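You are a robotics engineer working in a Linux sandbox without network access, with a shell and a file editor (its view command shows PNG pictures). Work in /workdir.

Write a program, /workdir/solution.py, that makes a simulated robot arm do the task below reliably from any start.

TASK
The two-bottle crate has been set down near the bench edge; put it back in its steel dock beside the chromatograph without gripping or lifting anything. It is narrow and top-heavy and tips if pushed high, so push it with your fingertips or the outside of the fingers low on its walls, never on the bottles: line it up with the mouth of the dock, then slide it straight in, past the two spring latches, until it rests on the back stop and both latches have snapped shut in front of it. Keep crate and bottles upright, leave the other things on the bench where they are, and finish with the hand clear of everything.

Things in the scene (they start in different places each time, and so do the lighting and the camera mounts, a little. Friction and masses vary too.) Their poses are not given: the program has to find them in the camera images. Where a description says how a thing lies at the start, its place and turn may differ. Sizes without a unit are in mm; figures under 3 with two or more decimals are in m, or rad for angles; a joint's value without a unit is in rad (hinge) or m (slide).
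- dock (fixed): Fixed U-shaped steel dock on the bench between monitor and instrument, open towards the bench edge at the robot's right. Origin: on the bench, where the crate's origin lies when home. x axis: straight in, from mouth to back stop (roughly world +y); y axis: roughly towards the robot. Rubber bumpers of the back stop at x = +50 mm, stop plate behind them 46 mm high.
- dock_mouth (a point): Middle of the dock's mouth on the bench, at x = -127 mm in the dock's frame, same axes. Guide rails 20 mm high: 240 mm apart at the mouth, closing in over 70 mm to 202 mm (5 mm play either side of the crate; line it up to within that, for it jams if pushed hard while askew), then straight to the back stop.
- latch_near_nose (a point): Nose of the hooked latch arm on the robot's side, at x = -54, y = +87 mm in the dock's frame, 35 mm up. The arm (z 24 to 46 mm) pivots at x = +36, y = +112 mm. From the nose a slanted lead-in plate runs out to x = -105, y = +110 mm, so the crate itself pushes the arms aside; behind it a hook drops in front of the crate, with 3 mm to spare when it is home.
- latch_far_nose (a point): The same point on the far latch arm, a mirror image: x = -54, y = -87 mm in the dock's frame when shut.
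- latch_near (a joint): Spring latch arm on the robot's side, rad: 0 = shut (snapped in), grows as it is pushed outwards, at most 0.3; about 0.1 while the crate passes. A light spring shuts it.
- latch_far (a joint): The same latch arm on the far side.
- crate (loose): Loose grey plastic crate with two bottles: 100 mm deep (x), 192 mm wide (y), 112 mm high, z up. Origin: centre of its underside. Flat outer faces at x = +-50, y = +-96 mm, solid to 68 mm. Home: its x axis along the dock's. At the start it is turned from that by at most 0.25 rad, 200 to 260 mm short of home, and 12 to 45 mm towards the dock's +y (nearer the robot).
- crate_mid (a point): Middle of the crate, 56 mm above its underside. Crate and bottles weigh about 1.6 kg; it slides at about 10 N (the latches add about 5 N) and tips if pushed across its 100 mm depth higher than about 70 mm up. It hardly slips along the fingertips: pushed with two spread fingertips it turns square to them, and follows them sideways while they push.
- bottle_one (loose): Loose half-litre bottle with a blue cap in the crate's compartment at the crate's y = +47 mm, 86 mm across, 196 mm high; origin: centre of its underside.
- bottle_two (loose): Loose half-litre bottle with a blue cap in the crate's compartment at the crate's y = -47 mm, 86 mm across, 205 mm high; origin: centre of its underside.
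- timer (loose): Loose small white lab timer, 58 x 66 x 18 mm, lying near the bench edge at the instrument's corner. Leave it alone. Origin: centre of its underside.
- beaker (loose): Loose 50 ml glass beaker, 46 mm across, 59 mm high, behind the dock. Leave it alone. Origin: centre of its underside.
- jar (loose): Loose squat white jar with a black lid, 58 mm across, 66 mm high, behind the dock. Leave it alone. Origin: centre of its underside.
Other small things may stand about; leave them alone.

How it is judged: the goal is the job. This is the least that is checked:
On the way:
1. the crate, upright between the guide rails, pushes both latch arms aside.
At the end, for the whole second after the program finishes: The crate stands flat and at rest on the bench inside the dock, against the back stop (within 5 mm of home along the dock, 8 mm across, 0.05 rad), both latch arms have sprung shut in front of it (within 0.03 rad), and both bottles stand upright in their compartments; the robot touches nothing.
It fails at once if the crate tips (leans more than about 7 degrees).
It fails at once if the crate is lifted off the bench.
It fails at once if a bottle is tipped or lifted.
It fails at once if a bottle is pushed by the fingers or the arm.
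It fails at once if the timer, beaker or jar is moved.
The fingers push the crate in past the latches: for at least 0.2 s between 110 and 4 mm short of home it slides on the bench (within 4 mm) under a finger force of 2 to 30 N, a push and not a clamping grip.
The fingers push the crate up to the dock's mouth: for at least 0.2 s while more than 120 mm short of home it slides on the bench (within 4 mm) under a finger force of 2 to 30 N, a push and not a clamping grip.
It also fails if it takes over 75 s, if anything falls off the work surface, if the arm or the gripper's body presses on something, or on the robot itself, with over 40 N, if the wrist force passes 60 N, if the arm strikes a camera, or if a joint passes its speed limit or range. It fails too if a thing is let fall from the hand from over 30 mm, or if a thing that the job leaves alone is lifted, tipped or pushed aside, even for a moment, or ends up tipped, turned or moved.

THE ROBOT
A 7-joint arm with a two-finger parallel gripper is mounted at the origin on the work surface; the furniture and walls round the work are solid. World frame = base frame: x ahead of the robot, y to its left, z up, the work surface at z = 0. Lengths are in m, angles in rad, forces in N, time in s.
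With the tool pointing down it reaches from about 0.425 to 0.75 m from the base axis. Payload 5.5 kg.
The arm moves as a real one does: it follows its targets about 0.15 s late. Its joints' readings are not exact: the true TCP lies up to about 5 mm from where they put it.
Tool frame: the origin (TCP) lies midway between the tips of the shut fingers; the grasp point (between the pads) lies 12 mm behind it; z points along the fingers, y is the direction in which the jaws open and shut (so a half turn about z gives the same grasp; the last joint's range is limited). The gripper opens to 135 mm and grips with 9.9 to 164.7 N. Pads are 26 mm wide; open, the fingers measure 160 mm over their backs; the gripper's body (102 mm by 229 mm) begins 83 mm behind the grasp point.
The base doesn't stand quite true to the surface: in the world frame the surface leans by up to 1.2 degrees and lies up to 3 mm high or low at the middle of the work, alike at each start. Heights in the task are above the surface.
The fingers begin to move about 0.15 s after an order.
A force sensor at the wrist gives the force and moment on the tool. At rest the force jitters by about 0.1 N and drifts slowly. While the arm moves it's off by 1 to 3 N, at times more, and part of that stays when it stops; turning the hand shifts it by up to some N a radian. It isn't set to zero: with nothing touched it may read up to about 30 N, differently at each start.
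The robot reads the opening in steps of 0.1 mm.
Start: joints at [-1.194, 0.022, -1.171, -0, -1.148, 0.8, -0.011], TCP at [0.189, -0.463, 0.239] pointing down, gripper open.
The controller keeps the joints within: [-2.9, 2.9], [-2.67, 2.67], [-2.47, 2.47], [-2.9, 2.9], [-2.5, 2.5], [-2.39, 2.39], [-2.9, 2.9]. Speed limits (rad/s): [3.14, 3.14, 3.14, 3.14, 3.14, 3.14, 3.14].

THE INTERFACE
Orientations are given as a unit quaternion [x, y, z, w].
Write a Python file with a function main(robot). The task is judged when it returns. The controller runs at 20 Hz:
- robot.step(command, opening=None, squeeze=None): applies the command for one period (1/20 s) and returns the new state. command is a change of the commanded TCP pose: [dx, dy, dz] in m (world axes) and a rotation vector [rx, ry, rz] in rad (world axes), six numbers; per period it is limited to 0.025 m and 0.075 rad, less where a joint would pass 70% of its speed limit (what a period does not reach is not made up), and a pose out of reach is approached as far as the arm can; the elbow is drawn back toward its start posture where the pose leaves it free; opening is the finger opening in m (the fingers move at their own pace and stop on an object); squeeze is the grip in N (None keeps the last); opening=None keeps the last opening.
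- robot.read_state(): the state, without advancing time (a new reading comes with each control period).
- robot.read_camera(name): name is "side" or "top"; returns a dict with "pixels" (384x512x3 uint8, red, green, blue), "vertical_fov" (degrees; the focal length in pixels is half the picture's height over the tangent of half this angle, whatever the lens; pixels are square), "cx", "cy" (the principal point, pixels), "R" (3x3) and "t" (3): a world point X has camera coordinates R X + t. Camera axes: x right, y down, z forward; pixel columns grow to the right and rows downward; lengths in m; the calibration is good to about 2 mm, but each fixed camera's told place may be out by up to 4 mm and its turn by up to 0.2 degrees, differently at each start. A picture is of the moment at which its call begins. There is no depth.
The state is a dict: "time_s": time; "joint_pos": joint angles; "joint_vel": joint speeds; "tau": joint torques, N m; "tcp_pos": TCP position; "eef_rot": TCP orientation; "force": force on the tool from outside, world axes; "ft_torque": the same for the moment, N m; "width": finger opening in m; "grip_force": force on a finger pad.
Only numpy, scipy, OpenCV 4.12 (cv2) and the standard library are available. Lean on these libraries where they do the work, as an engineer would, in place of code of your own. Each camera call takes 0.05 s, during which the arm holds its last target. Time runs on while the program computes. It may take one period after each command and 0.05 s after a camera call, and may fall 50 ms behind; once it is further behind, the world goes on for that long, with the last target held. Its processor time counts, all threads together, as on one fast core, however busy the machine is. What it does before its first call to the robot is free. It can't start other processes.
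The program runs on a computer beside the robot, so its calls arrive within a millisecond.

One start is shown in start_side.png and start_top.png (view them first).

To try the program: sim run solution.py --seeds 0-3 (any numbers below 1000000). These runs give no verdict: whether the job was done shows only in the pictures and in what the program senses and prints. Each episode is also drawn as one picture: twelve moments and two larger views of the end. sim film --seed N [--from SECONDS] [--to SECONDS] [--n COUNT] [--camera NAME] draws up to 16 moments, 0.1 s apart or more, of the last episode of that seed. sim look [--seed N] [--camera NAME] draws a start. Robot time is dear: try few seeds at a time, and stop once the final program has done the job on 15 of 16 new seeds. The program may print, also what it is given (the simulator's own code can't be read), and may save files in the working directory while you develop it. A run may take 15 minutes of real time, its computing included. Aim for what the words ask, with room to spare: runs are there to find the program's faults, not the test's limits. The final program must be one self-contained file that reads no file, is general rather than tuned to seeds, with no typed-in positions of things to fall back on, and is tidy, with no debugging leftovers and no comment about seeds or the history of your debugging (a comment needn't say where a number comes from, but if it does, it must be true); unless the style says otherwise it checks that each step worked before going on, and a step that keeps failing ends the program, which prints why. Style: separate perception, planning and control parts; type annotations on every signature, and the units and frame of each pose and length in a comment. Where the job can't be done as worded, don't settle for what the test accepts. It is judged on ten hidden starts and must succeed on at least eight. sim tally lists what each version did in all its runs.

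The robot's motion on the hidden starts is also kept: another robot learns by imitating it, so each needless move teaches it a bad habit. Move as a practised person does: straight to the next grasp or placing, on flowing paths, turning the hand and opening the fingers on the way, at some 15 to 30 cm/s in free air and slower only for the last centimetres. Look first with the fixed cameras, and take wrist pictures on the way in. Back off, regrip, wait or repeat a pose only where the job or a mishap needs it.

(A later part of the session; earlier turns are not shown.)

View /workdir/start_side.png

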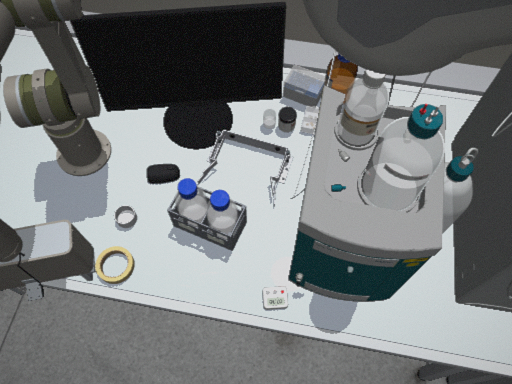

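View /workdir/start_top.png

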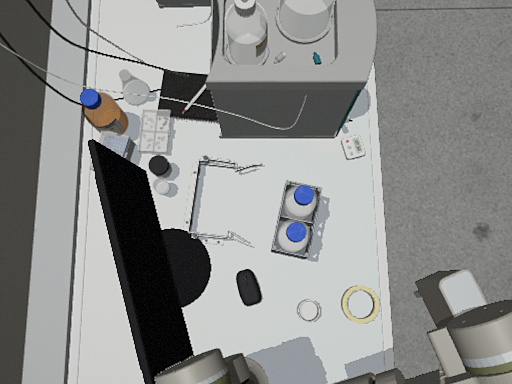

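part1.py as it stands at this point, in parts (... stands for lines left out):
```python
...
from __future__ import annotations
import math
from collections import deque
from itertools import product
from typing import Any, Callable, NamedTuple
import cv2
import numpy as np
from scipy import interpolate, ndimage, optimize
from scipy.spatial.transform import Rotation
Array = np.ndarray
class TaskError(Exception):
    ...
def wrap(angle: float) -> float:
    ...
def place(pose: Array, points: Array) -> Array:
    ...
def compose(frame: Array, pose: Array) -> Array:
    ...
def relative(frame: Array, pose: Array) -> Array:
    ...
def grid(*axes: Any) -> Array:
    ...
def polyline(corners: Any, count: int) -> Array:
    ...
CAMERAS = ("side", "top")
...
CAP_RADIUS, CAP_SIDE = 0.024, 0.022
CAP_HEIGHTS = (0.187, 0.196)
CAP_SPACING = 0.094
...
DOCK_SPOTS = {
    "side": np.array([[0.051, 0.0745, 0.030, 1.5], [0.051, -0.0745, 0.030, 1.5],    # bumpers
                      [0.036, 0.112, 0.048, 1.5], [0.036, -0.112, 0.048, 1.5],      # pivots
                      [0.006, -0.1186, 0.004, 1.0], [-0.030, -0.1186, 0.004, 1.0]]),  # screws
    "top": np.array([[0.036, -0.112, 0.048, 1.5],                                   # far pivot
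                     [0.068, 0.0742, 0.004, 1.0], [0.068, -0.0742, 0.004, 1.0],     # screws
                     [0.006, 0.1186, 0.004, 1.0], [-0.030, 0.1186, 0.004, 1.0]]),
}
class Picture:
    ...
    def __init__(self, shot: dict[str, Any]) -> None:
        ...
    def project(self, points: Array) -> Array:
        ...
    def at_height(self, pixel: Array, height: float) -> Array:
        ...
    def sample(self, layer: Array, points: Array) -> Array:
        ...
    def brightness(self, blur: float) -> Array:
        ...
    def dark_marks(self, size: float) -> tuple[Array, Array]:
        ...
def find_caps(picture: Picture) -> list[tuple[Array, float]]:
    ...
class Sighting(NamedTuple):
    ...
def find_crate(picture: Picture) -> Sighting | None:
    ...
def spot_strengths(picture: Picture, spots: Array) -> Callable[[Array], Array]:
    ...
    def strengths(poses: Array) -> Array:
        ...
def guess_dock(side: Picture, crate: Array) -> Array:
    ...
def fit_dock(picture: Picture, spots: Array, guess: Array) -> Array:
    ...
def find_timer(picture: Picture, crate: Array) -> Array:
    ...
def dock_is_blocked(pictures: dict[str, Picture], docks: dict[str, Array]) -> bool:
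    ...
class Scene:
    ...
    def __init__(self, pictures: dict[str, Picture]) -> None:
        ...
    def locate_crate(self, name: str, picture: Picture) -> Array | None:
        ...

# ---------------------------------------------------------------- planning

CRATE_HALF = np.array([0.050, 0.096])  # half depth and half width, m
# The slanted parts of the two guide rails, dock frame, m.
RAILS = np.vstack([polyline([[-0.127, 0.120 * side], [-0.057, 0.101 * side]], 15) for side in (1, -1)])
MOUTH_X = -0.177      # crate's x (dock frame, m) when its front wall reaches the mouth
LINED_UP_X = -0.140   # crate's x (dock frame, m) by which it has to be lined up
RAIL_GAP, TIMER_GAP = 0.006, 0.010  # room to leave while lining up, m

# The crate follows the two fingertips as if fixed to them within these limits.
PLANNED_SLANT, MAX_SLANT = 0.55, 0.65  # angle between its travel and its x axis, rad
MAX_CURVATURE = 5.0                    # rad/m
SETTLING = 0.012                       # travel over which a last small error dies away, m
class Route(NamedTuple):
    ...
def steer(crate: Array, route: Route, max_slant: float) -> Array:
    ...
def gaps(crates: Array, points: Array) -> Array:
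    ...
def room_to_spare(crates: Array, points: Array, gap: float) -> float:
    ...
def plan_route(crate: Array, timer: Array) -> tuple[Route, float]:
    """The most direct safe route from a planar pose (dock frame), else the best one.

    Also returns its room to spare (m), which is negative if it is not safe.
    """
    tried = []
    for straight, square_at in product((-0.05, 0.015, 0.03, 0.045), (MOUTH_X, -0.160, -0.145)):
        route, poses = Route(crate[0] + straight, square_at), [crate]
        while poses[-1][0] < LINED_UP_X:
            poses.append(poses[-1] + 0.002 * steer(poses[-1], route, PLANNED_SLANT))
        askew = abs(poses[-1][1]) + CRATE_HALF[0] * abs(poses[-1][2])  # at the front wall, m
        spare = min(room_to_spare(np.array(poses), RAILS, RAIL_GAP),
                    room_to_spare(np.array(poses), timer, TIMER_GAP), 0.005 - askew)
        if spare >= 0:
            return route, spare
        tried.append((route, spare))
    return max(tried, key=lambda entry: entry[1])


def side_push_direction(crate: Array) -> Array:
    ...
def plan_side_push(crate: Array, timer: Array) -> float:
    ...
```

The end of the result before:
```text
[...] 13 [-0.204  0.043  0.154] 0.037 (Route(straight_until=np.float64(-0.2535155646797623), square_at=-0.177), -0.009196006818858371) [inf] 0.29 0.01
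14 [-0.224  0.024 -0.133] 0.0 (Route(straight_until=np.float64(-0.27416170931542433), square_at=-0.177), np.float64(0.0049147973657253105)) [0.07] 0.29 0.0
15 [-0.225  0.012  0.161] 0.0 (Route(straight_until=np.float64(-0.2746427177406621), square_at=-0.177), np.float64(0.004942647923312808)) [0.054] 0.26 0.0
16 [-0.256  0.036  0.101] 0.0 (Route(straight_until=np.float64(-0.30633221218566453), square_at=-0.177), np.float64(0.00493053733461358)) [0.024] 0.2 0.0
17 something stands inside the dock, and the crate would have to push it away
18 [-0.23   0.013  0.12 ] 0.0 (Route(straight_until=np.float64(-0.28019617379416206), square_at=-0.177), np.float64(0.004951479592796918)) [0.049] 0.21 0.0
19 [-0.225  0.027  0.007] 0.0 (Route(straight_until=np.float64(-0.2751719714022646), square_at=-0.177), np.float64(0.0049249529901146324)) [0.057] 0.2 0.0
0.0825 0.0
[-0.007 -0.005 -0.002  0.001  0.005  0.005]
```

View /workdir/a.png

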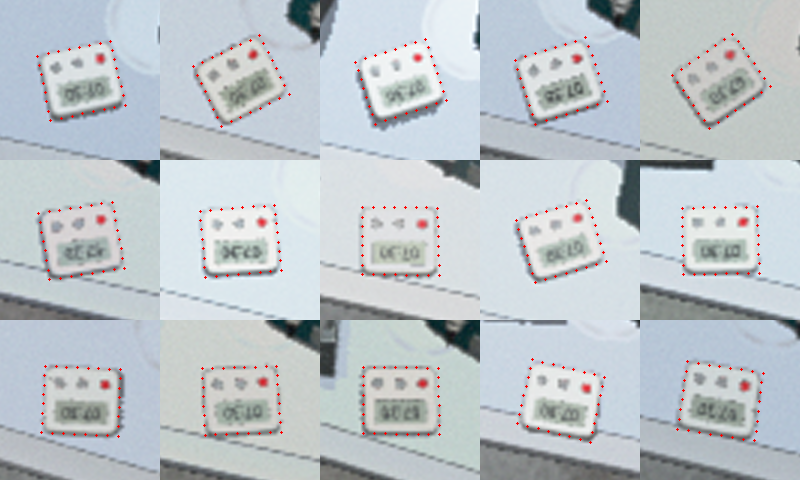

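```bash
cd /workdir; sed -i 's/^LINED_UP_X = -0.140 /LINED_UP_X = -0.150 /; s/(MOUTH_X, -0.160, -0.145)/(MOUTH_X, -0.165, -0.155)/' part1.py
cat > part2.py <<'E'


# ---------------------------------------------------------------- control

PERIOD = 0.05        # s
LAG_PERIODS = 3      # the arm follows its targets this many periods late
TRACKING_GAIN = 0.15  # share of a pose error that is made up in each period

# The hand leans back so that its body stays clear of the bottles.
PUSH_HEIGHT = 0.042                  # of the TCP, world, m
REAR_LEAN, SIDE_LEAN = 0.48, 0.78    # of the fingers from the vertical, rad
SIDE_TURN = -0.6                     # hand's heading in the crate frame for the side push, rad
SPREAD = 0.110                       # finger opening, m: wide, yet well between the latch noses
TIP_REACH = 0.013                    # from the TCP to the wall that the fingertips touch, m
RUN_UP = 0.018                       # slow stretch before the fingertips are due to touch, m

FREE_SPEED, PUSH_SPEED, SEATING_SPEED = 0.28, 0.06, 0.012  # m/s
ACCELERATION = 0.6                   # m/s^2
LOOK_SPACING = 0.018                 # crate travel between pictures, m
JAM_FORCE, SEATED_FORCE = 28.0, 6.0  # N: the most to push with; the rise that marks the back stop
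ATTEMPTS = 3


def hand_rotation(heading: float, lean: float) -> Rotation:
    """Tool orientation (world) with level jaws and the fingers leaning (rad) towards a heading (rad)."""
    return Rotation.from_euler("ZY", [heading, np.pi - lean]) * Rotation.from_euler("Z", np.pi)


class Arm:
    """The robot, with its lag allowed for. Positions (m) and rotations are the TCP's, in the world."""

    def __init__(self, robot: Any) -> None:
        self.robot = robot
        self.state = robot.read_state()
        self.pending = deque([np.zeros(6)], maxlen=LAG_PERIODS)  # commands not yet carried out
        self.readings = deque([self.state["force"]], maxlen=6)   # latest wrist forces, N
        self.force_zero = self.state["force"]

    def measured(self) -> tuple[Array, Rotation]:
        """Where the hand is."""
        return self.state["tcp_pos"], Rotation.from_quat(self.state["eef_rot"])

    def target(self) -> tuple[Array, Rotation]:
        """Where the hand will be once it has caught up with its commands."""
        position, rotation = self.measured()
        ahead = np.sum(self.pending, axis=0)
        return position + ahead[:3], Rotation.from_rotvec(ahead[3:]) * rotation

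    def force(self) -> Array:
        """Force on the hand (world, N) since the sensor was last zeroed."""
        return self.state["force"] - self.force_zero

    def zero_force(self) -> None:
        """Take the latest readings as those of a hand that touches nothing."""
        self.force_zero = np.median(self.readings, axis=0)

    def step(self, command: Array, opening: float | None = None) -> None:
        """Move the target by (m, rotation vector in rad; world) for one period."""
        self.state = self.robot.step(command, opening=opening)
        self.pending.append(command)
        self.readings.append(self.state["force"])

    def correction(self, position: Array, rotation: Rotation) -> Array:
        """A command that draws the target gently towards a pose."""
        now, turned = self.target()
        return TRACKING_GAIN * np.append(position - now, (rotation * turned.inv()).as_rotvec())

    def settle(self) -> None:
        """Let the arm catch up with its target."""
        for _ in range(LAG_PERIODS):
            self.step(np.zeros(6))

    def picture(self, name: str) -> Picture:
        """Take a picture; the arm holds its target for that period."""
        shot = self.robot.read_camera(name)
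        self.state = self.robot.read_state()
        self.pending.append(np.zeros(6))
        return Picture(shot)

    def glide(self, guides: Array, rotation: Rotation, speeds: tuple[float, float, float],
              opening: float | None = None, open_from: float = 0.0) -> None:
        """Follow the Bezier curve with these control points (n, 3; world, m), turning on the way.

        `speeds` are those at the start, at most and at the end (m/s). The fingers are sent to
        `opening` (m) once the share `open_from` of the way is done.
        """
        start, first = self.target()
        curve = interpolate.BPoly(np.vstack([start, guides])[:, None], [0, 1])(np.linspace(0, 1, 200))
        arc = np.append(0, np.cumsum(np.linalg.norm(np.diff(curve, axis=0), axis=1)))  # m
        speed = np.minimum(np.sqrt(np.minimum(speeds[0] ** 2 + 2 * ACCELERATION * arc,
                                              speeds[2] ** 2 + 2 * ACCELERATION * (arc[-1] - arc))), speeds[1])
        clock = np.append(0, np.cumsum(2 * np.diff(arc) / (speed[1:] + speed[:-1])))   # s
        ticks = np.linspace(0, clock[-1], math.ceil(clock[-1] / PERIOD) + 1)
        points = interpolate.interp1d(clock, curve, axis=0)(ticks)
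        done = np.interp(ticks, clock, arc) / arc[-1]
        turn = (rotation * first.inv()).as_rotvec()
        turns = np.outer(done * done * (3 - 2 * done), turn)
        for k in range(1, len(ticks)):
            command = np.append(points[k] - points[k - 1], turns[k] - turns[k - 1])
            command += self.correction(points[k - 1], Rotation.from_rotvec(turns[k - 1]) * first)
            self.step(command, opening if done[k] >= open_from else None)
            if np.linalg.norm(self.force()) > 1.25 * JAM_FORCE:
                self.step(-np.sum(self.pending, axis=0))
                raise TaskError("the hand met something that would not give way")


def planar(position: Array, rotation: Rotation) -> Array:
    """The hand's planar pose (world): the TCP's place and the heading square to the jaws."""
    jaws = rotation.as_matrix()[:, 1]
    return np.append(position[:2], math.atan2(jaws[0], -jaws[1]))


def look_for_crate(arm: Arm, scene: Scene) -> Array | None:
    """Planar pose of the crate (dock frame) from the first camera that sees it, if any does."""
    for name in CAMERAS:
        crate = scene.locate_crate(name, arm.picture(name))
        if crate is not None:
            return crate
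    return None


def push_near_wall(arm: Arm, scene: Scene, crate: Array, distance: float) -> Array:
    """Push the crate (planar pose, dock frame) sideways by a distance (m) with shut fingers.

    Returns its new planar pose.
    """
    frame = compose(scene.dock, crate)                                    # the crate, world
    ahead = place([0, 0, scene.dock[2]], side_push_direction(crate))      # unit vector, world
    touch = place(frame, [0, CRATE_HALF[1] + TIP_REACH, PUSH_HEIGHT])     # world
    rotation = hand_rotation(frame[2] + SIDE_TURN, SIDE_LEAN)
    run_up = touch - RUN_UP * ahead
    arm.glide(np.array([run_up - 0.07 * ahead + [0, 0, 0.05], run_up - 0.03 * ahead, run_up]), rotation,
              (0, FREE_SPEED, PUSH_SPEED), opening=0.0)
    arm.zero_force()
    arm.glide(np.array([touch + distance * ahead]), rotation, (PUSH_SPEED, PUSH_SPEED, 0))
    arm.settle()
    moved = look_for_crate(arm, scene)
    if moved is None:
        raise TaskError("lost sight of the crate after pushing it sideways")
    return moved


def approach_rear_wall(arm: Arm, scene: Scene, crate: Array, route: Route) -> None:
    """Bring the spread fingertips up to the rear wall of the crate (planar pose, dock frame)."""
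    frame = compose(scene.dock, crate)  # the crate, world; the points below are in its frame, m
    ahead = place([0, 0, -crate[2]], steer(crate, route, MAX_SLANT) * [1, 1, 0])
    touch = np.array([-CRATE_HALF[0] - TIP_REACH, 0, PUSH_HEIGHT])
    run_up = touch - RUN_UP * ahead
    start = place(relative(frame, np.zeros(3)), arm.target()[0])
    rotation = hand_rotation(frame[2], REAR_LEAN)
    if start[2] < 2 * PUSH_HEIGHT:  # low beside the near wall: round the corner, then open
        guides = [start + [-0.02, 0.03, 0], [-0.13, 0.16, PUSH_HEIGHT], run_up - 0.05 * ahead, run_up]
        arm.glide(place(frame, guides), rotation, (0, 0.7 * FREE_SPEED, PUSH_SPEED), SPREAD, 0.35)
    else:
        behind = [min(start[0], -0.16), 0.6 * start[1], 0.6 * start[2]]
        guides = [behind, run_up - 0.06 * ahead + [0, 0, 0.01], run_up]
        arm.glide(place(frame, guides), rotation, (0, FREE_SPEED, PUSH_SPEED), SPREAD)
    arm.zero_force()
    arm.glide(place(frame, [touch]), rotation, (PUSH_SPEED, PUSH_SPEED, PUSH_SPEED))


def push_home(arm: Arm, scene: Scene, crate: Array, route: Route) -> bool:
    """Steer the crate (planar pose, dock frame) into line and slide it in; True if it met the back stop.

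    The crate is taken to move with the hand, and pictures on the way correct where it sits.
    """
    seat = np.array([CRATE_HALF[0] + TIP_REACH, 0, 0])  # crate's planar pose in the hand's planar frame
    next_look = crate[0] + 0.6 * LOOK_SPACING           # crate's x, dock frame, m
    cameras = list(reversed(CAMERAS))                   # those that still see the caps
    sliding = deque([0.0], maxlen=20)                   # latest pushing forces short of the stop, N
    while True:
        hand = relative(scene.dock, planar(*arm.measured()))
        crate = compose(hand, seat)
        push = -place([0, 0, -scene.dock[2]], arm.force())[0]  # along the dock, N
        DBG(arm, scene, crate, seat)
        if crate[0] < -0.010:
            sliding.append(push)
        elif push > np.median(sliding) + SEATED_FORCE:
            return True
        if np.linalg.norm(arm.force()) > JAM_FORCE or crate[0] > 0.015:
            return False

        if cameras and next_look < crate[0] < -0.03:
            seen = scene.locate_crate(cameras[0], arm.picture(cameras[0]))
            DBG2(cameras[0], seen, crate)
            if seen is None:
                cameras.pop(0)
            else:
                seat[:2] = relative(hand, seen)[:2]
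            next_look = crate[0] + LOOK_SPACING

        position, rotation = arm.target()
        hand = relative(scene.dock, planar(position, rotation))
        crate = compose(hand, seat)
        speed = np.clip(2.5 * (-crate[0] - 0.002), SEATING_SPEED, PUSH_SPEED)
        crate = crate + speed * PERIOD * steer(crate, route, MAX_SLANT)
        change = compose(scene.dock, compose(crate, -seat)) - compose(scene.dock, hand)  # of the hand, world
        level = arm.correction(np.append(position[:2], PUSH_HEIGHT),
                               hand_rotation(scene.dock[2] + hand[2], REAR_LEAN))
        arm.step(level + [change[0], change[1], 0, 0, 0, change[2]])


def withdraw(arm: Arm, scene: Scene) -> None:
    """Draw the fingers straight back off the crate and up, clear of the dock."""
    position, rotation = arm.measured()
    moves = [[-0.03, 0, 0], [-0.05, 0, 0.01], [-0.07, 0, 0.07]]  # along the dock's axes, m
    arm.glide(position + place([0, 0, scene.dock[2]], moves), rotation, (PUSH_SPEED, 0.7 * FREE_SPEED, 0))
    arm.settle()


def dock_crate(arm: Arm) -> None:
    """Do the job; raises TaskError if it cannot be done."""
    scene = Scene({name: arm.picture(name) for name in CAMERAS})
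    crate = scene.crate
    print('start', crate, scene.dock, gaps(crate[None], scene.timer))
    distance = plan_side_push(crate, scene.timer)
    if distance > 0:
        crate = push_near_wall(arm, scene, crate, distance)
        print('side', distance, crate)
    route, _ = plan_route(crate, scene.timer)
    approach_rear_wall(arm, scene, crate, route)
    print('seated', push_home(arm, scene, crate, route))
    withdraw(arm, scene)
    print([scene.locate_crate(name, arm.picture(name)) for name in CAMERAS])


def main(robot: Any) -> None:
    try:
        dock_crate(Arm(robot))
    except TaskError as error:
        print(f"Stopped: {error}.")
E
cat > dbg.py <<'E'

# ---- development logging
np.set_printoptions(suppress=True,precision=4,linewidth=200)
LOG=[];SHOTS=[];STEPS=[]
def DBG(arm,scene,crate,seat): LOG.append(np.r_[arm.state['time_s'],crate,seat[:2],place([0,0,-scene.dock[2]],arm.force())])
def DBG2(n,seen,crate): print('  look',n,(crate*[1e3,1e3,1]).round(2),None if seen is None else ((seen-crate)*[1e3,1e3,1]).round(3))
_main=main
class Spy:
    def __init__(s,r): s.r=r
    def read_state(s): return s.r.read_state()
    def read_camera(s,n):
        c=s.r.read_camera(n);SHOTS.append((n,c));return c
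    def step(s,c,opening=None):
        st=s.r.step(c,opening=opening);STEPS.append((np.array(c),opening,st));return st
def main(robot):
    import pickle,zlib
    try: _main(Spy(robot))
    finally:
        end={n:robot.read_camera(n) for n in CAMERAS}
        k=zlib.crc32(SHOTS[0][1]['t'].tobytes())%10000
        pickle.dump((LOG,SHOTS,STEPS,end),open(f'runs/r{k}.pkl','wb'));print('log',k)
E
mkdir -p runs; cat part1.py part2.py dbg.py > dev.py
cat > off.py <<'E'
import sys,importlib,pickle,numpy as np
M=importlib.import_module(sys.argv[1] if len(sys.argv)>1 else 'dev')
from scipy.spatial.transform import Rotation as Ro
M.DBG=lambda *a:0;M.DBG2=lambda *a:0
def box(lo,hi,n): return M.grid(*[np.linspace(a,b,k) for a,b,k in zip(lo,hi,n)])
BODY=box([-.051,-.1145,-.2],[.051,.1145,-.095],[7,16,4]);FIN=box([-.013,0,-.095],[.013,.0125,0],[2,2,10])
class Fake:
    def __init__(s):
        s.c=[(np.array([.189,-.4625,.238]),Ro.from_quat([.5576,.8301,0,0]))]*4;s.w=.135;s.o=[.135]*4;s.tr=[]
    def read_state(s): p,r=s.c[-4];return dict(tcp_pos=p,eef_rot=r.as_quat(),force=np.zeros(3),time_s=0)
    def step(s,c,opening=None):
        p,r=s.c[-1];s.c.append((p+c[:3],Ro.from_rotvec(c[3:])*r));s.o.append(s.o[-1] if opening is None else opening)
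        s.w+=np.clip(s.o[-4]-s.w,-.01,.01);s.tr.append((*s.c[-4],s.w,np.array(c)));return s.read_state()
def clear(tr,frame):
    out=[]
    for p,r,w,_ in tr:
        f=np.vstack([FIN+[0,w/2,0],(FIN+[0,w/2,0])*[1,-1,1]]);o=[]
        for G in(f,BODY):
            L=M.place(M.relative(frame,np.zeros(3)),r.apply(G)+p)
            o.append(np.linalg.norm((abs(L-[0,0,.056])-[.05,.096,.056]).clip(0),axis=1).min())
            o.append(np.hypot((np.hypot(L[:,0],abs(L[:,1])-.047)-.043).clip(0),(L[:,2]-.205).clip(0)).min())
        j6=p-r.apply([0,0,.415]);out.append(o+[-np.linalg.norm(j6-[0,0,.2785])])
    return np.min(out,0)
class Sc: timer=np.empty((0,2))
np.set_printoptions(suppress=True,precision=3,linewidth=200)
print(M.hand_rotation(1.57,.5).as_matrix())
import itertools
for dy,dyaw,x,y,th in itertools.product([-.1,.11],[-.15,.15],[-.26,-.2],[.015,.045],[-.25,.25]):
    sc=Sc();sc.dock=np.array([.545,dy,np.pi/2+dyaw]);c=np.array([x,y,th]);rb=Fake();arm=M.Arm(rb);d=M.plan_side_push(c,sc.timer);msg=''
    if d>0:
        c2=c+d*M.side_push_direction(c);M.look_for_crate=lambda *a:c2
        M.push_near_wall(arm,sc,c,d);n=int((d+.018)/.003)+6;msg=f'side {d:.3f} {clear(rb.tr[:-n],M.compose(sc.dock,c))} {clear(rb.tr[-2:],M.compose(sc.dock,c2))}';c=c2
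    k=len(rb.tr);M.approach_rear_wall(arm,sc,c,M.plan_route(c,sc.timer)[0]);C=np.array([t[3] for t in rb.tr])
    print([dy,dyaw,x,y,th],len(rb.tr)/20,clear(rb.tr[k+(9 if d else 0):-3],M.compose(sc.dock,c)),clear(rb.tr[k:],M.compose(sc.dock,c))[1:],np.linalg.norm(C[:,3:],axis=1).max().round(3),msg)
E
python3 off.py
```

```text
[[ 0.001  1.     0.   ]
 [ 0.878 -0.001  0.479]
 [ 0.479 -0.    -0.878]]
[-0.1, -0.15, -0.26, 0.015, -0.25] 1.95 [ 0.019  0.027  0.048  0.037 -0.743] [ 0.018  0.043  0.028 -0.743] 0.054 
[-0.1, -0.15, -0.26, 0.015, 0.25] 2.1 [ 0.018  0.025  0.047  0.035 -0.826] [ 0.017  0.043  0.027 -0.826] 0.03 
[-0.1, -0.15, -0.26, 0.045, -0.25] 1.85 [ 0.019  0.026  0.048  0.036 -0.716] [ 0.017  0.043  0.027 -0.716] 0.059 
[-0.1, -0.15, -0.26, 0.045, 0.25] 1.95 [ 0.016  0.023  0.046  0.033 -0.798] [ 0.016  0.042  0.026 -0.798] 0.033 
[-0.1, -0.15, -0.2, 0.015, -0.25] 2.0 [ 0.019  0.026  0.047  0.036 -0.69 ] [ 0.017  0.043  0.027 -0.69 ] 0.052 
[-0.1, -0.15, -0.2, 0.015, 0.25] 2.1 [ 0.016  0.023  0.046  0.033 -0.779] [ 0.016  0.042  0.026 -0.779] 0.03 
[-0.1, -0.15, -0.2, 0.045, -0.25] 4.6 [ 0.014  0.027  0.044  0.037 -0.702] [ 0.003  0.023  0.023 -0.702] 0.089 side 0.039 [ 0.03   0.036  0.037  0.041 -0.624] [ 0.     0.003  0.023  0.023 -0.455]
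[-0.1, -0.15, -0.2, 0.045, 0.25] 4.35 [ 0.015  0.024  0.044  0.034 -0.788] [ 0.003  0.023  0.023 -0.788] 0.078 side 0.039 [ 0.03   0.036  0.032  0.034 -0.624] [ 0.     0.003  0.023  0.023 -0.624]
[-0.1, 0.15, -0.26, 0.015, -0.25] 2.25 [ 0.019  0.027  0.048  0.037 -0.851] [ 0.018  0.043  0.028 -0.851] 0.032 
[-0.1, 0.15, -0.26, 0.015, 0.25] 2.5 [ 0.016  0.023  0.046  0.033 -0.926] [ 0.016  0.042  0.026 -0.926] 0.02 
[-0.1, 0.15, -0.26, 0.045, -0.25] 2.15 [ 0.019  0.026  0.048  0.036 -0.829] [ 0.017  0.043  0.027 -0.829] 0.035 
[-0.1, 0.15, -0.26, 0.045, 0.25] 2.35 [ 0.016  0.023  0.046  0.033 -0.902] [ 0.016  0.042  0.026 -0.902] 0.022 
[-0.1, 0.15, -0.2, 0.015, -0.25] 2.3 [ 0.016  0.023  0.046  0.033 -0.791] [ 0.016  0.042  0.026 -0.791] 0.033 
[-0.1, 0.15, -0.2, 0.015, 0.25] 2.4 [ 0.016  0.023  0.046  0.033 -0.872] [ 0.016  0.042  0.026 -0.872] 0.021 
[-0.1, 0.15, -0.2, 0.045, -0.25] 4.55 [ 0.014  0.027  0.044  0.037 -0.81 ] [ 0.003  0.023  0.023 -0.81 ] 0.078 side 0.039 [ 0.03   0.036  0.037  0.041 -0.624] [ 0.     0.003  0.023  0.023 -0.591]
[-0.1, 0.15, -0.2, 0.045, 0.25] 4.45 [ 0.015  0.022  0.044  0.032 -0.883] [ 0.003  0.023  0.023 -0.883] 0.062 side 0.039 [ 0.029  0.036  0.032  0.033 -0.725] [ 0.     0.003  0.023  0.023 -0.752]
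[0.11, -0.15, -0.26, 0.015, -0.25] 2.3 [ 0.017  0.024  0.046  0.034 -0.624] [ 0.017  0.042  0.027 -0.624] 0.044 
[0.11, -0.15, -0.26, 0.015, 0.25] 2.3 [ 0.018  0.025  0.047  0.035 -0.681] [ 0.017  0.043  0.027 -0.681] 0.026 
[0.11, -0.15, -0.26, 0.045, -0.25] 2.2 [ 0.019  0.026  0.048  0.036 -0.624] [ 0.017  0.043  0.027 -0.624] 0.045 
[0.11, -0.15, -0.26, 0.045, 0.25] 2.2 [ 0.016  0.023  0.046  0.033 -0.652] [ 0.016  0.042  0.026 -0.652] 0.027 
[0.11, -0.15, -0.2, 0.015, -0.25] 2.4 [ 0.019  0.026  0.047  0.036 -0.624] [ 0.017  0.043  0.027 -0.624] 0.04 
[0.11, -0.15, -0.2, 0.015, 0.25] 2.45 [ 0.016  0.023  0.046  0.033 -0.646] [ 0.016  0.042  0.026 -0.646] 0.024 
[0.11, -0.15, -0.2, 0.045, -0.25] 5.25 [ 0.014  0.024  0.044  0.034 -0.547] [ 0.003  0.023  0.023 -0.547] 0.061 side 0.039 [ 0.03   0.036  0.038  0.042 -0.624] [ 0.     0.003  0.023  0.023 -0.272]
[0.11, -0.15, -0.2, 0.045, 0.25] 4.95 [ 0.015  0.022  0.044  0.032 -0.651] [ 0.003  0.023  0.023 -0.651] 0.052 side 0.039 [ 0.03   0.036  0.033  0.035 -0.624] [ 0.     0.003  0.023  0.023 -0.443]
[0.11, 0.15, -0.26, 0.015, -0.25] 2.55 [ 0.017  0.024  0.046  0.034 -0.712] [ 0.017  0.042  0.027 -0.712] 0.028 
[0.11, 0.15, -0.26, 0.015, 0.25] 2.6 [ 0.016  0.023  0.046  0.033 -0.795] [ 0.016  0.042  0.026 -0.795] 0.019 
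[0.11, 0.15, -0.26, 0.045, -0.25] 2.4 [ 0.019  0.026  0.048  0.036 -0.685] [ 0.017  0.043  0.027 -0.685] 0.03 
[0.11, 0.15, -0.26, 0.045, 0.25] 2.45 [ 0.016  0.023  0.046  0.033 -0.767] [ 0.016  0.042  0.026 -0.767] 0.02 
[0.11, 0.15, -0.2, 0.015, -0.25] 2.6 [ 0.016  0.023  0.046  0.033 -0.66 ] [ 0.016  0.042  0.026 -0.66 ] 0.027 
[0.11, 0.15, -0.2, 0.015, 0.25] 2.6 [ 0.016  0.023  0.046  0.033 -0.752] [ 0.016  0.042  0.026 -0.752] 0.019 
[0.11, 0.15, -0.2, 0.045, -0.25] 5.1 [ 0.014  0.024  0.044  0.034 -0.672] [ 0.003  0.023  0.023 -0.672] 0.056 side 0.039 [ 0.03   0.036  0.038  0.042 -0.624] [ 0.     0.003  0.023  0.023 -0.418]
[0.11, 0.15, -0.2, 0.045, 0.25] 4.9 [ 0.015  0.022  0.044  0.032 -0.762] [ 0.003  0.023  0.023 -0.762] 0.045 side 0.039 [ 0.03   0.036  0.033  0.034 -0.624] [ 0.     0.003  0.023  0.023 -0.588]
```

```bash
cd /workdir; python3 - <<'E'
s=open('part2.py').read()
s=s.replace('''        speed = np.minimum(np.sqrt(np.minimum(speeds[0] ** 2 + 2 * ACCELERATION * arc,
                                              speeds[2] ** 2 + 2 * ACCELERATION * (arc[-1] - arc))), speeds[1])
''','''        turn = (rotation * first.inv()).as_rotvec()
        cruise = min(speeds[1], TURN_SPEED * arc[-1] / max(np.linalg.norm(turn), 1e-6))  # m/s
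        speed = np.minimum(np.sqrt(np.minimum(speeds[0] ** 2 + 2 * ACCELERATION * arc,
                                              speeds[2] ** 2 + 2 * ACCELERATION * (arc[-1] - arc))), cruise)
''')
s=s.replace('''        turn = (rotation * first.inv()).as_rotvec()
        turns''','''        turns''')
s=s.replace("ACCELERATION = 0.6                   # m/s^2\n","ACCELERATION = 0.6                   # m/s^2\nTURN_SPEED = 0.8                     # on average over a move, rad/s\n")
s=s.replace("SIDE_TURN = -0.6 ","SIDE_TURN = -0.5 ")
open('part2.py','w').write(s)
E
cat part1.py part2.py dbg.py > dev.py; for s in 0 16 13; do sim run dev.py --seeds $s; done
```

```text
seed 0: ran (10.75 s, 0.15 s of it while the program computed)
  peaks (forces smoothed over 0.04 s; joint_speed as a share of its limit): {'wrist_N': 15.22, 'joint_speed': 0.22}
  printed:
    start [-0.2378  0.0218 -0.1345] [0.5222 0.0685 1.5955] [0.0899]
      look top [-225.65   16.22   -0.11] [2.303 1.714 0.005]
      look top [-205.75   10.66   -0.07] [-0.026  0.564  0.006]
      look top [-187.5     5.49   -0.03] [-0.082 -0.187  0.003]
      look top [-167.44    2.58    0.  ] [-0.052 -0.316  0.003]
      look top [-147.15    1.29   -0.  ] [0.15  0.398 0.003]
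      look top [-127.24   -0.43   -0.  ] [0.044 0.249 0.002]
      look top [-106.68   -0.37   -0.  ] [-0.009 -0.13   0.002]
      look top [-87.92  -0.02   0.  ] [ 0.138 -0.079  0.001]
      look top [-69.77  -0.05  -0.  ] [0.051 0.024 0.002]
      look top [-51.76   0.    -0.  ] [ 0.045 -0.029  0.002]
      look top [-33.72   0.01  -0.  ] [-0.082 -0.184  0.002]
    seated True
    [array([ 0.0004,  0.0007, -0.0063]), array([ 0.0028,  0.0001, -0.0054])]
    log 9775
seed 0 drawn, picture: /workdir/pics/film_23_0.png
1 run
seed 16: ran (11.17 s, 0.12 s of it while the program computed)
  peaks (forces smoothed over 0.04 s; joint_speed as a share of its limit): {'wrist_N': 15.17, 'joint_speed': 0.31}
  printed:
    start [-0.2563  0.0361  0.1011] [ 0.5434 -0.0721  1.6766] [0.0239]
      look top [-244.64   30.47    0.09] [-2.629  1.602  0.011]
      look top [-224.49   21.8     0.06] [0.036 0.032 0.01 ]
      look top [-205.34   13.06    0.04] [0.018 0.071 0.012]
      look top [-186.16    4.51    0.01] [-0.111 -0.158  0.011]
      look top [-165.73    0.62    0.  ] [0.21  0.055 0.003]
      look top [-147.55    0.22    0.  ] [0.039 0.03  0.006]
      look top [-126.62   -0.1    -0.  ] [-0.013 -0.265  0.003]
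      look top [-106.43   -0.2    -0.  ] [-0.206  0.101  0.007]
      look top [-87.76   0.15   0.  ] [ 0.506 -0.216  0.002]
      look top [-69.19  -0.07  -0.  ] [0.103 0.133 0.003]
      look top [-51.09   0.04  -0.  ] [0.012 0.133 0.003]
      look top [-33.07   0.06  -0.  ] [ 0.203 -0.245  0.006]
    seated True
    [array([-0.0008,  0.0009,  0.0067]), array([ 0.0017, -0.0005, -0.0026])]
    log 7455
seed 16 drawn, picture: /workdir/pics/film_24_16.png
1 run
seed 13: ran (12.42 s, 0.07 s of it while the program computed)
  peaks (forces smoothed over 0.04 s; joint_speed as a share of its limit): {'wrist_N': 17.28, 'joint_speed': 0.25}
  printed:
    start [-0.2035  0.0429  0.1545] [0.5201 0.0422 1.4194] [inf]
    side 0.036906966969027344 [-0.2021  0.0052  0.1951]
      look top [-187.53    1.27    0.12] [2.034 0.133 0.006]
      look top [-167.4     0.48    0.04] [-0.191  0.483  0.004]
      look top [-148.9     0.12    0.  ] [0.227 0.186 0.005]
      look top [-128.96   -0.01    0.  ] [ 0.005 -0.148  0.005]
      look top [-108.7    -0.39   -0.  ] [-0.06   0.161  0.002]
      look top [-90.2    0.19   0.  ] [0.119 0.018 0.004]
      look top [-71.99   0.16   0.  ] [0.085 0.038 0.004]
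      look top [-53.76   0.19   0.  ] [0.118 0.086 0.002]
      look top [-35.49   0.25   0.  ] [0.014 0.011 0.001]
    seated True
    [array([ 0.0007,  0.0001, -0.0063]), array([ 0.0031,  0.0002, -0.003 ])]
    log 4128
seed 13 drawn, picture: /workdir/pics/film_25_13.png
1 run
```

View /workdir/pics/film_25_13.png

```bash
cd /workdir; cat > pl.py <<'E'
import sys,pickle,numpy as np,cv2
from part1 import *
np.set_printoptions(suppress=True,precision=1,linewidth=200)
ks=sys.argv[1:];rows=[];pl=[]
for k in ks:
    LOG,SH,ST,end=pickle.load(open(f'runs/r{k}.pkl','rb'));L=np.array(LOG)
    sc=Scene({n:Picture(c) for n,c in SH[:2]});row=[]
    for n in CAMERAS:
        X,Y=np.meshgrid(np.arange(.11,-.16,-.0006),np.arange(.16,-.16,-.0006),indexing='ij')
        u=Picture(end[n]).project(place(sc.docks[n],np.stack([X,Y,0*X+.035],-1))).astype('f4')
        row.append(cv2.remap(end[n]['pixels'],u[...,0],u[...,1],cv2.INTER_CUBIC))
    im=np.full((row[0].shape[0],700,3),255,'u1')
    for j,c in zip((6,7,8),((255,0,0),(0,160,0),(0,0,255))):
        cv2.polylines(im,[np.c_[(L[:,1]+.26)*2600,200-L[:,j]*10].astype('i4')],False,c)
    for f in range(-20,20,5): cv2.line(im,(0,200-f*10),(700,200-f*10),(200,200,200))
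    rows.append(np.hstack(row+[im]))
    print(k);print(np.c_[L[-12:,1:3]*1e3,L[-12:,6:]].T)
    print(np.array([np.linalg.norm(s['force']-ST[0][2]['force']) for _,_,s in ST[-24:]]))
cv2.imwrite('a.png',np.vstack(rows)[...,::-1])
E
python3 pl.py 9775 7455 4128
```

View /workdir/a.png

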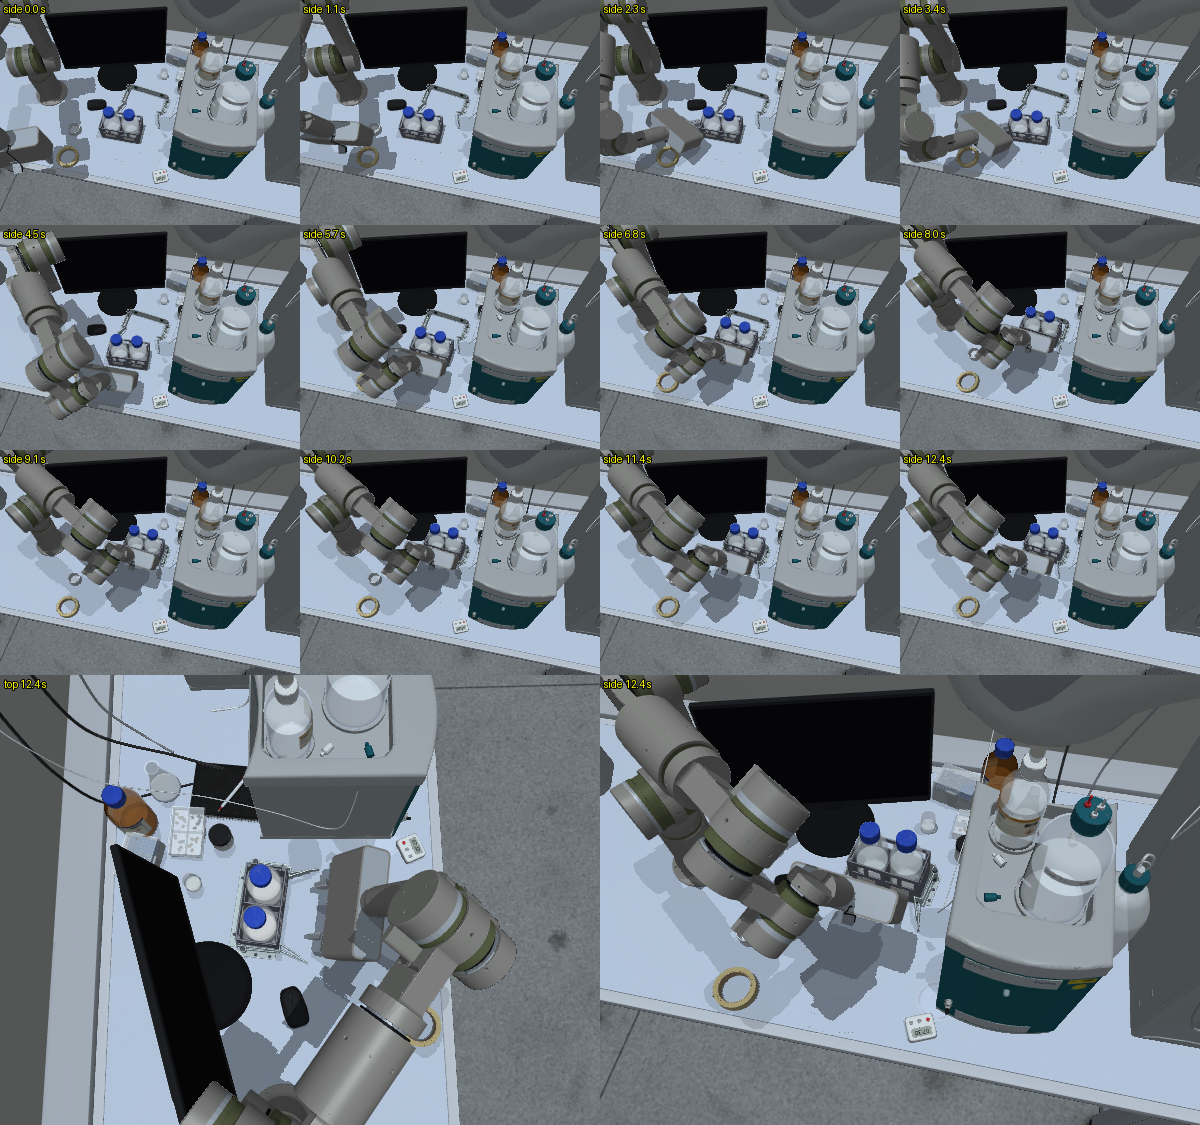

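```text
9775
[[ -2.9  -2.4  -1.4  -0.3   0.1   0.4   0.9   1.4   1.8   2.3   2.7   2.9]
 [  0.1   0.1   0.3   0.5   0.2   0.1   0.1   0.    0.   -0.   -0.   -0.1]
 [ -3.7  -2.2   0.3  -1.8  -2.   -3.8  -4.1  -3.9  -4.   -4.4  -9.4 -12.9]
 [  0.5   1.8   0.5   0.3   1.2   1.5   1.7   1.4   1.2   1.5   3.6   4.8]
 [ -2.   -0.5  -0.1  -0.9  -0.3   0.2   0.4   0.5   1.4   1.7   3.    3.6]]
[ 7.7  8.1 12.7 16.  17.4 17.3 11.2  3.1  4.1  4.   3.7  4.4  5.2  5.6  4.4  3.   5.1  4.4  6.   5.3  4.9  5.4  5.   4.8]
7455
[[ -3.5  -2.7  -1.5  -1.   -0.7  -0.4  -0.    0.4   0.9   1.4   1.6   1.7]
 [ -0.   -0.    0.2   0.2   0.   -0.1  -0.2  -0.2  -0.2  -0.3  -0.3  -0.4]
 [ -4.   -1.6  -2.6  -3.1  -3.6  -5.2  -5.4  -5.3  -5.8  -8.3 -10.9 -12.9]
 [  0.6   1.7   1.6   2.2   2.7   2.6   2.7   2.5   2.4   3.2   4.9   5.8]
 [ -1.    0.7   0.7   0.8   1.5   2.5   2.7   3.    3.7   5.2   5.4   5.9]]
[ 4.3  7.3 10.2 12.5 13.4 14.  12.   3.9  2.8  4.   3.9  3.8  3.1  3.   3.7  3.3  2.5  2.3  2.3  1.5  2.1  1.8  2.1  2.4]
4128
[[ -3.   -2.4  -1.6  -0.6   0.1   0.5   1.    1.4   1.9   2.5   2.9   3.2]
 [  0.4   0.5   0.5   0.5   0.7   0.5   0.4   0.4   0.4   0.4   0.4   0.4]
 [ -1.3  -2.6  -1.3   0.6  -1.2  -2.   -3.9  -4.2  -4.1  -4.3  -8.7 -12.7]
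 [  1.5  -0.5  -0.3   0.6  -0.2   1.1   1.    0.6   0.7   0.9   1.8   3.8]
 [ -2.7  -4.   -1.8  -0.7  -0.9   0.5   1.3   2.1   2.7   3.    4.3   5. ]]
[ 7.2  7.5 12.  16.1 18.4 18.   8.8  1.4  2.1  2.1  0.3  1.3  2.9  2.2  1.9  2.7  1.9  2.7  1.8  1.5  1.1  1.   1.6  1.5]
```

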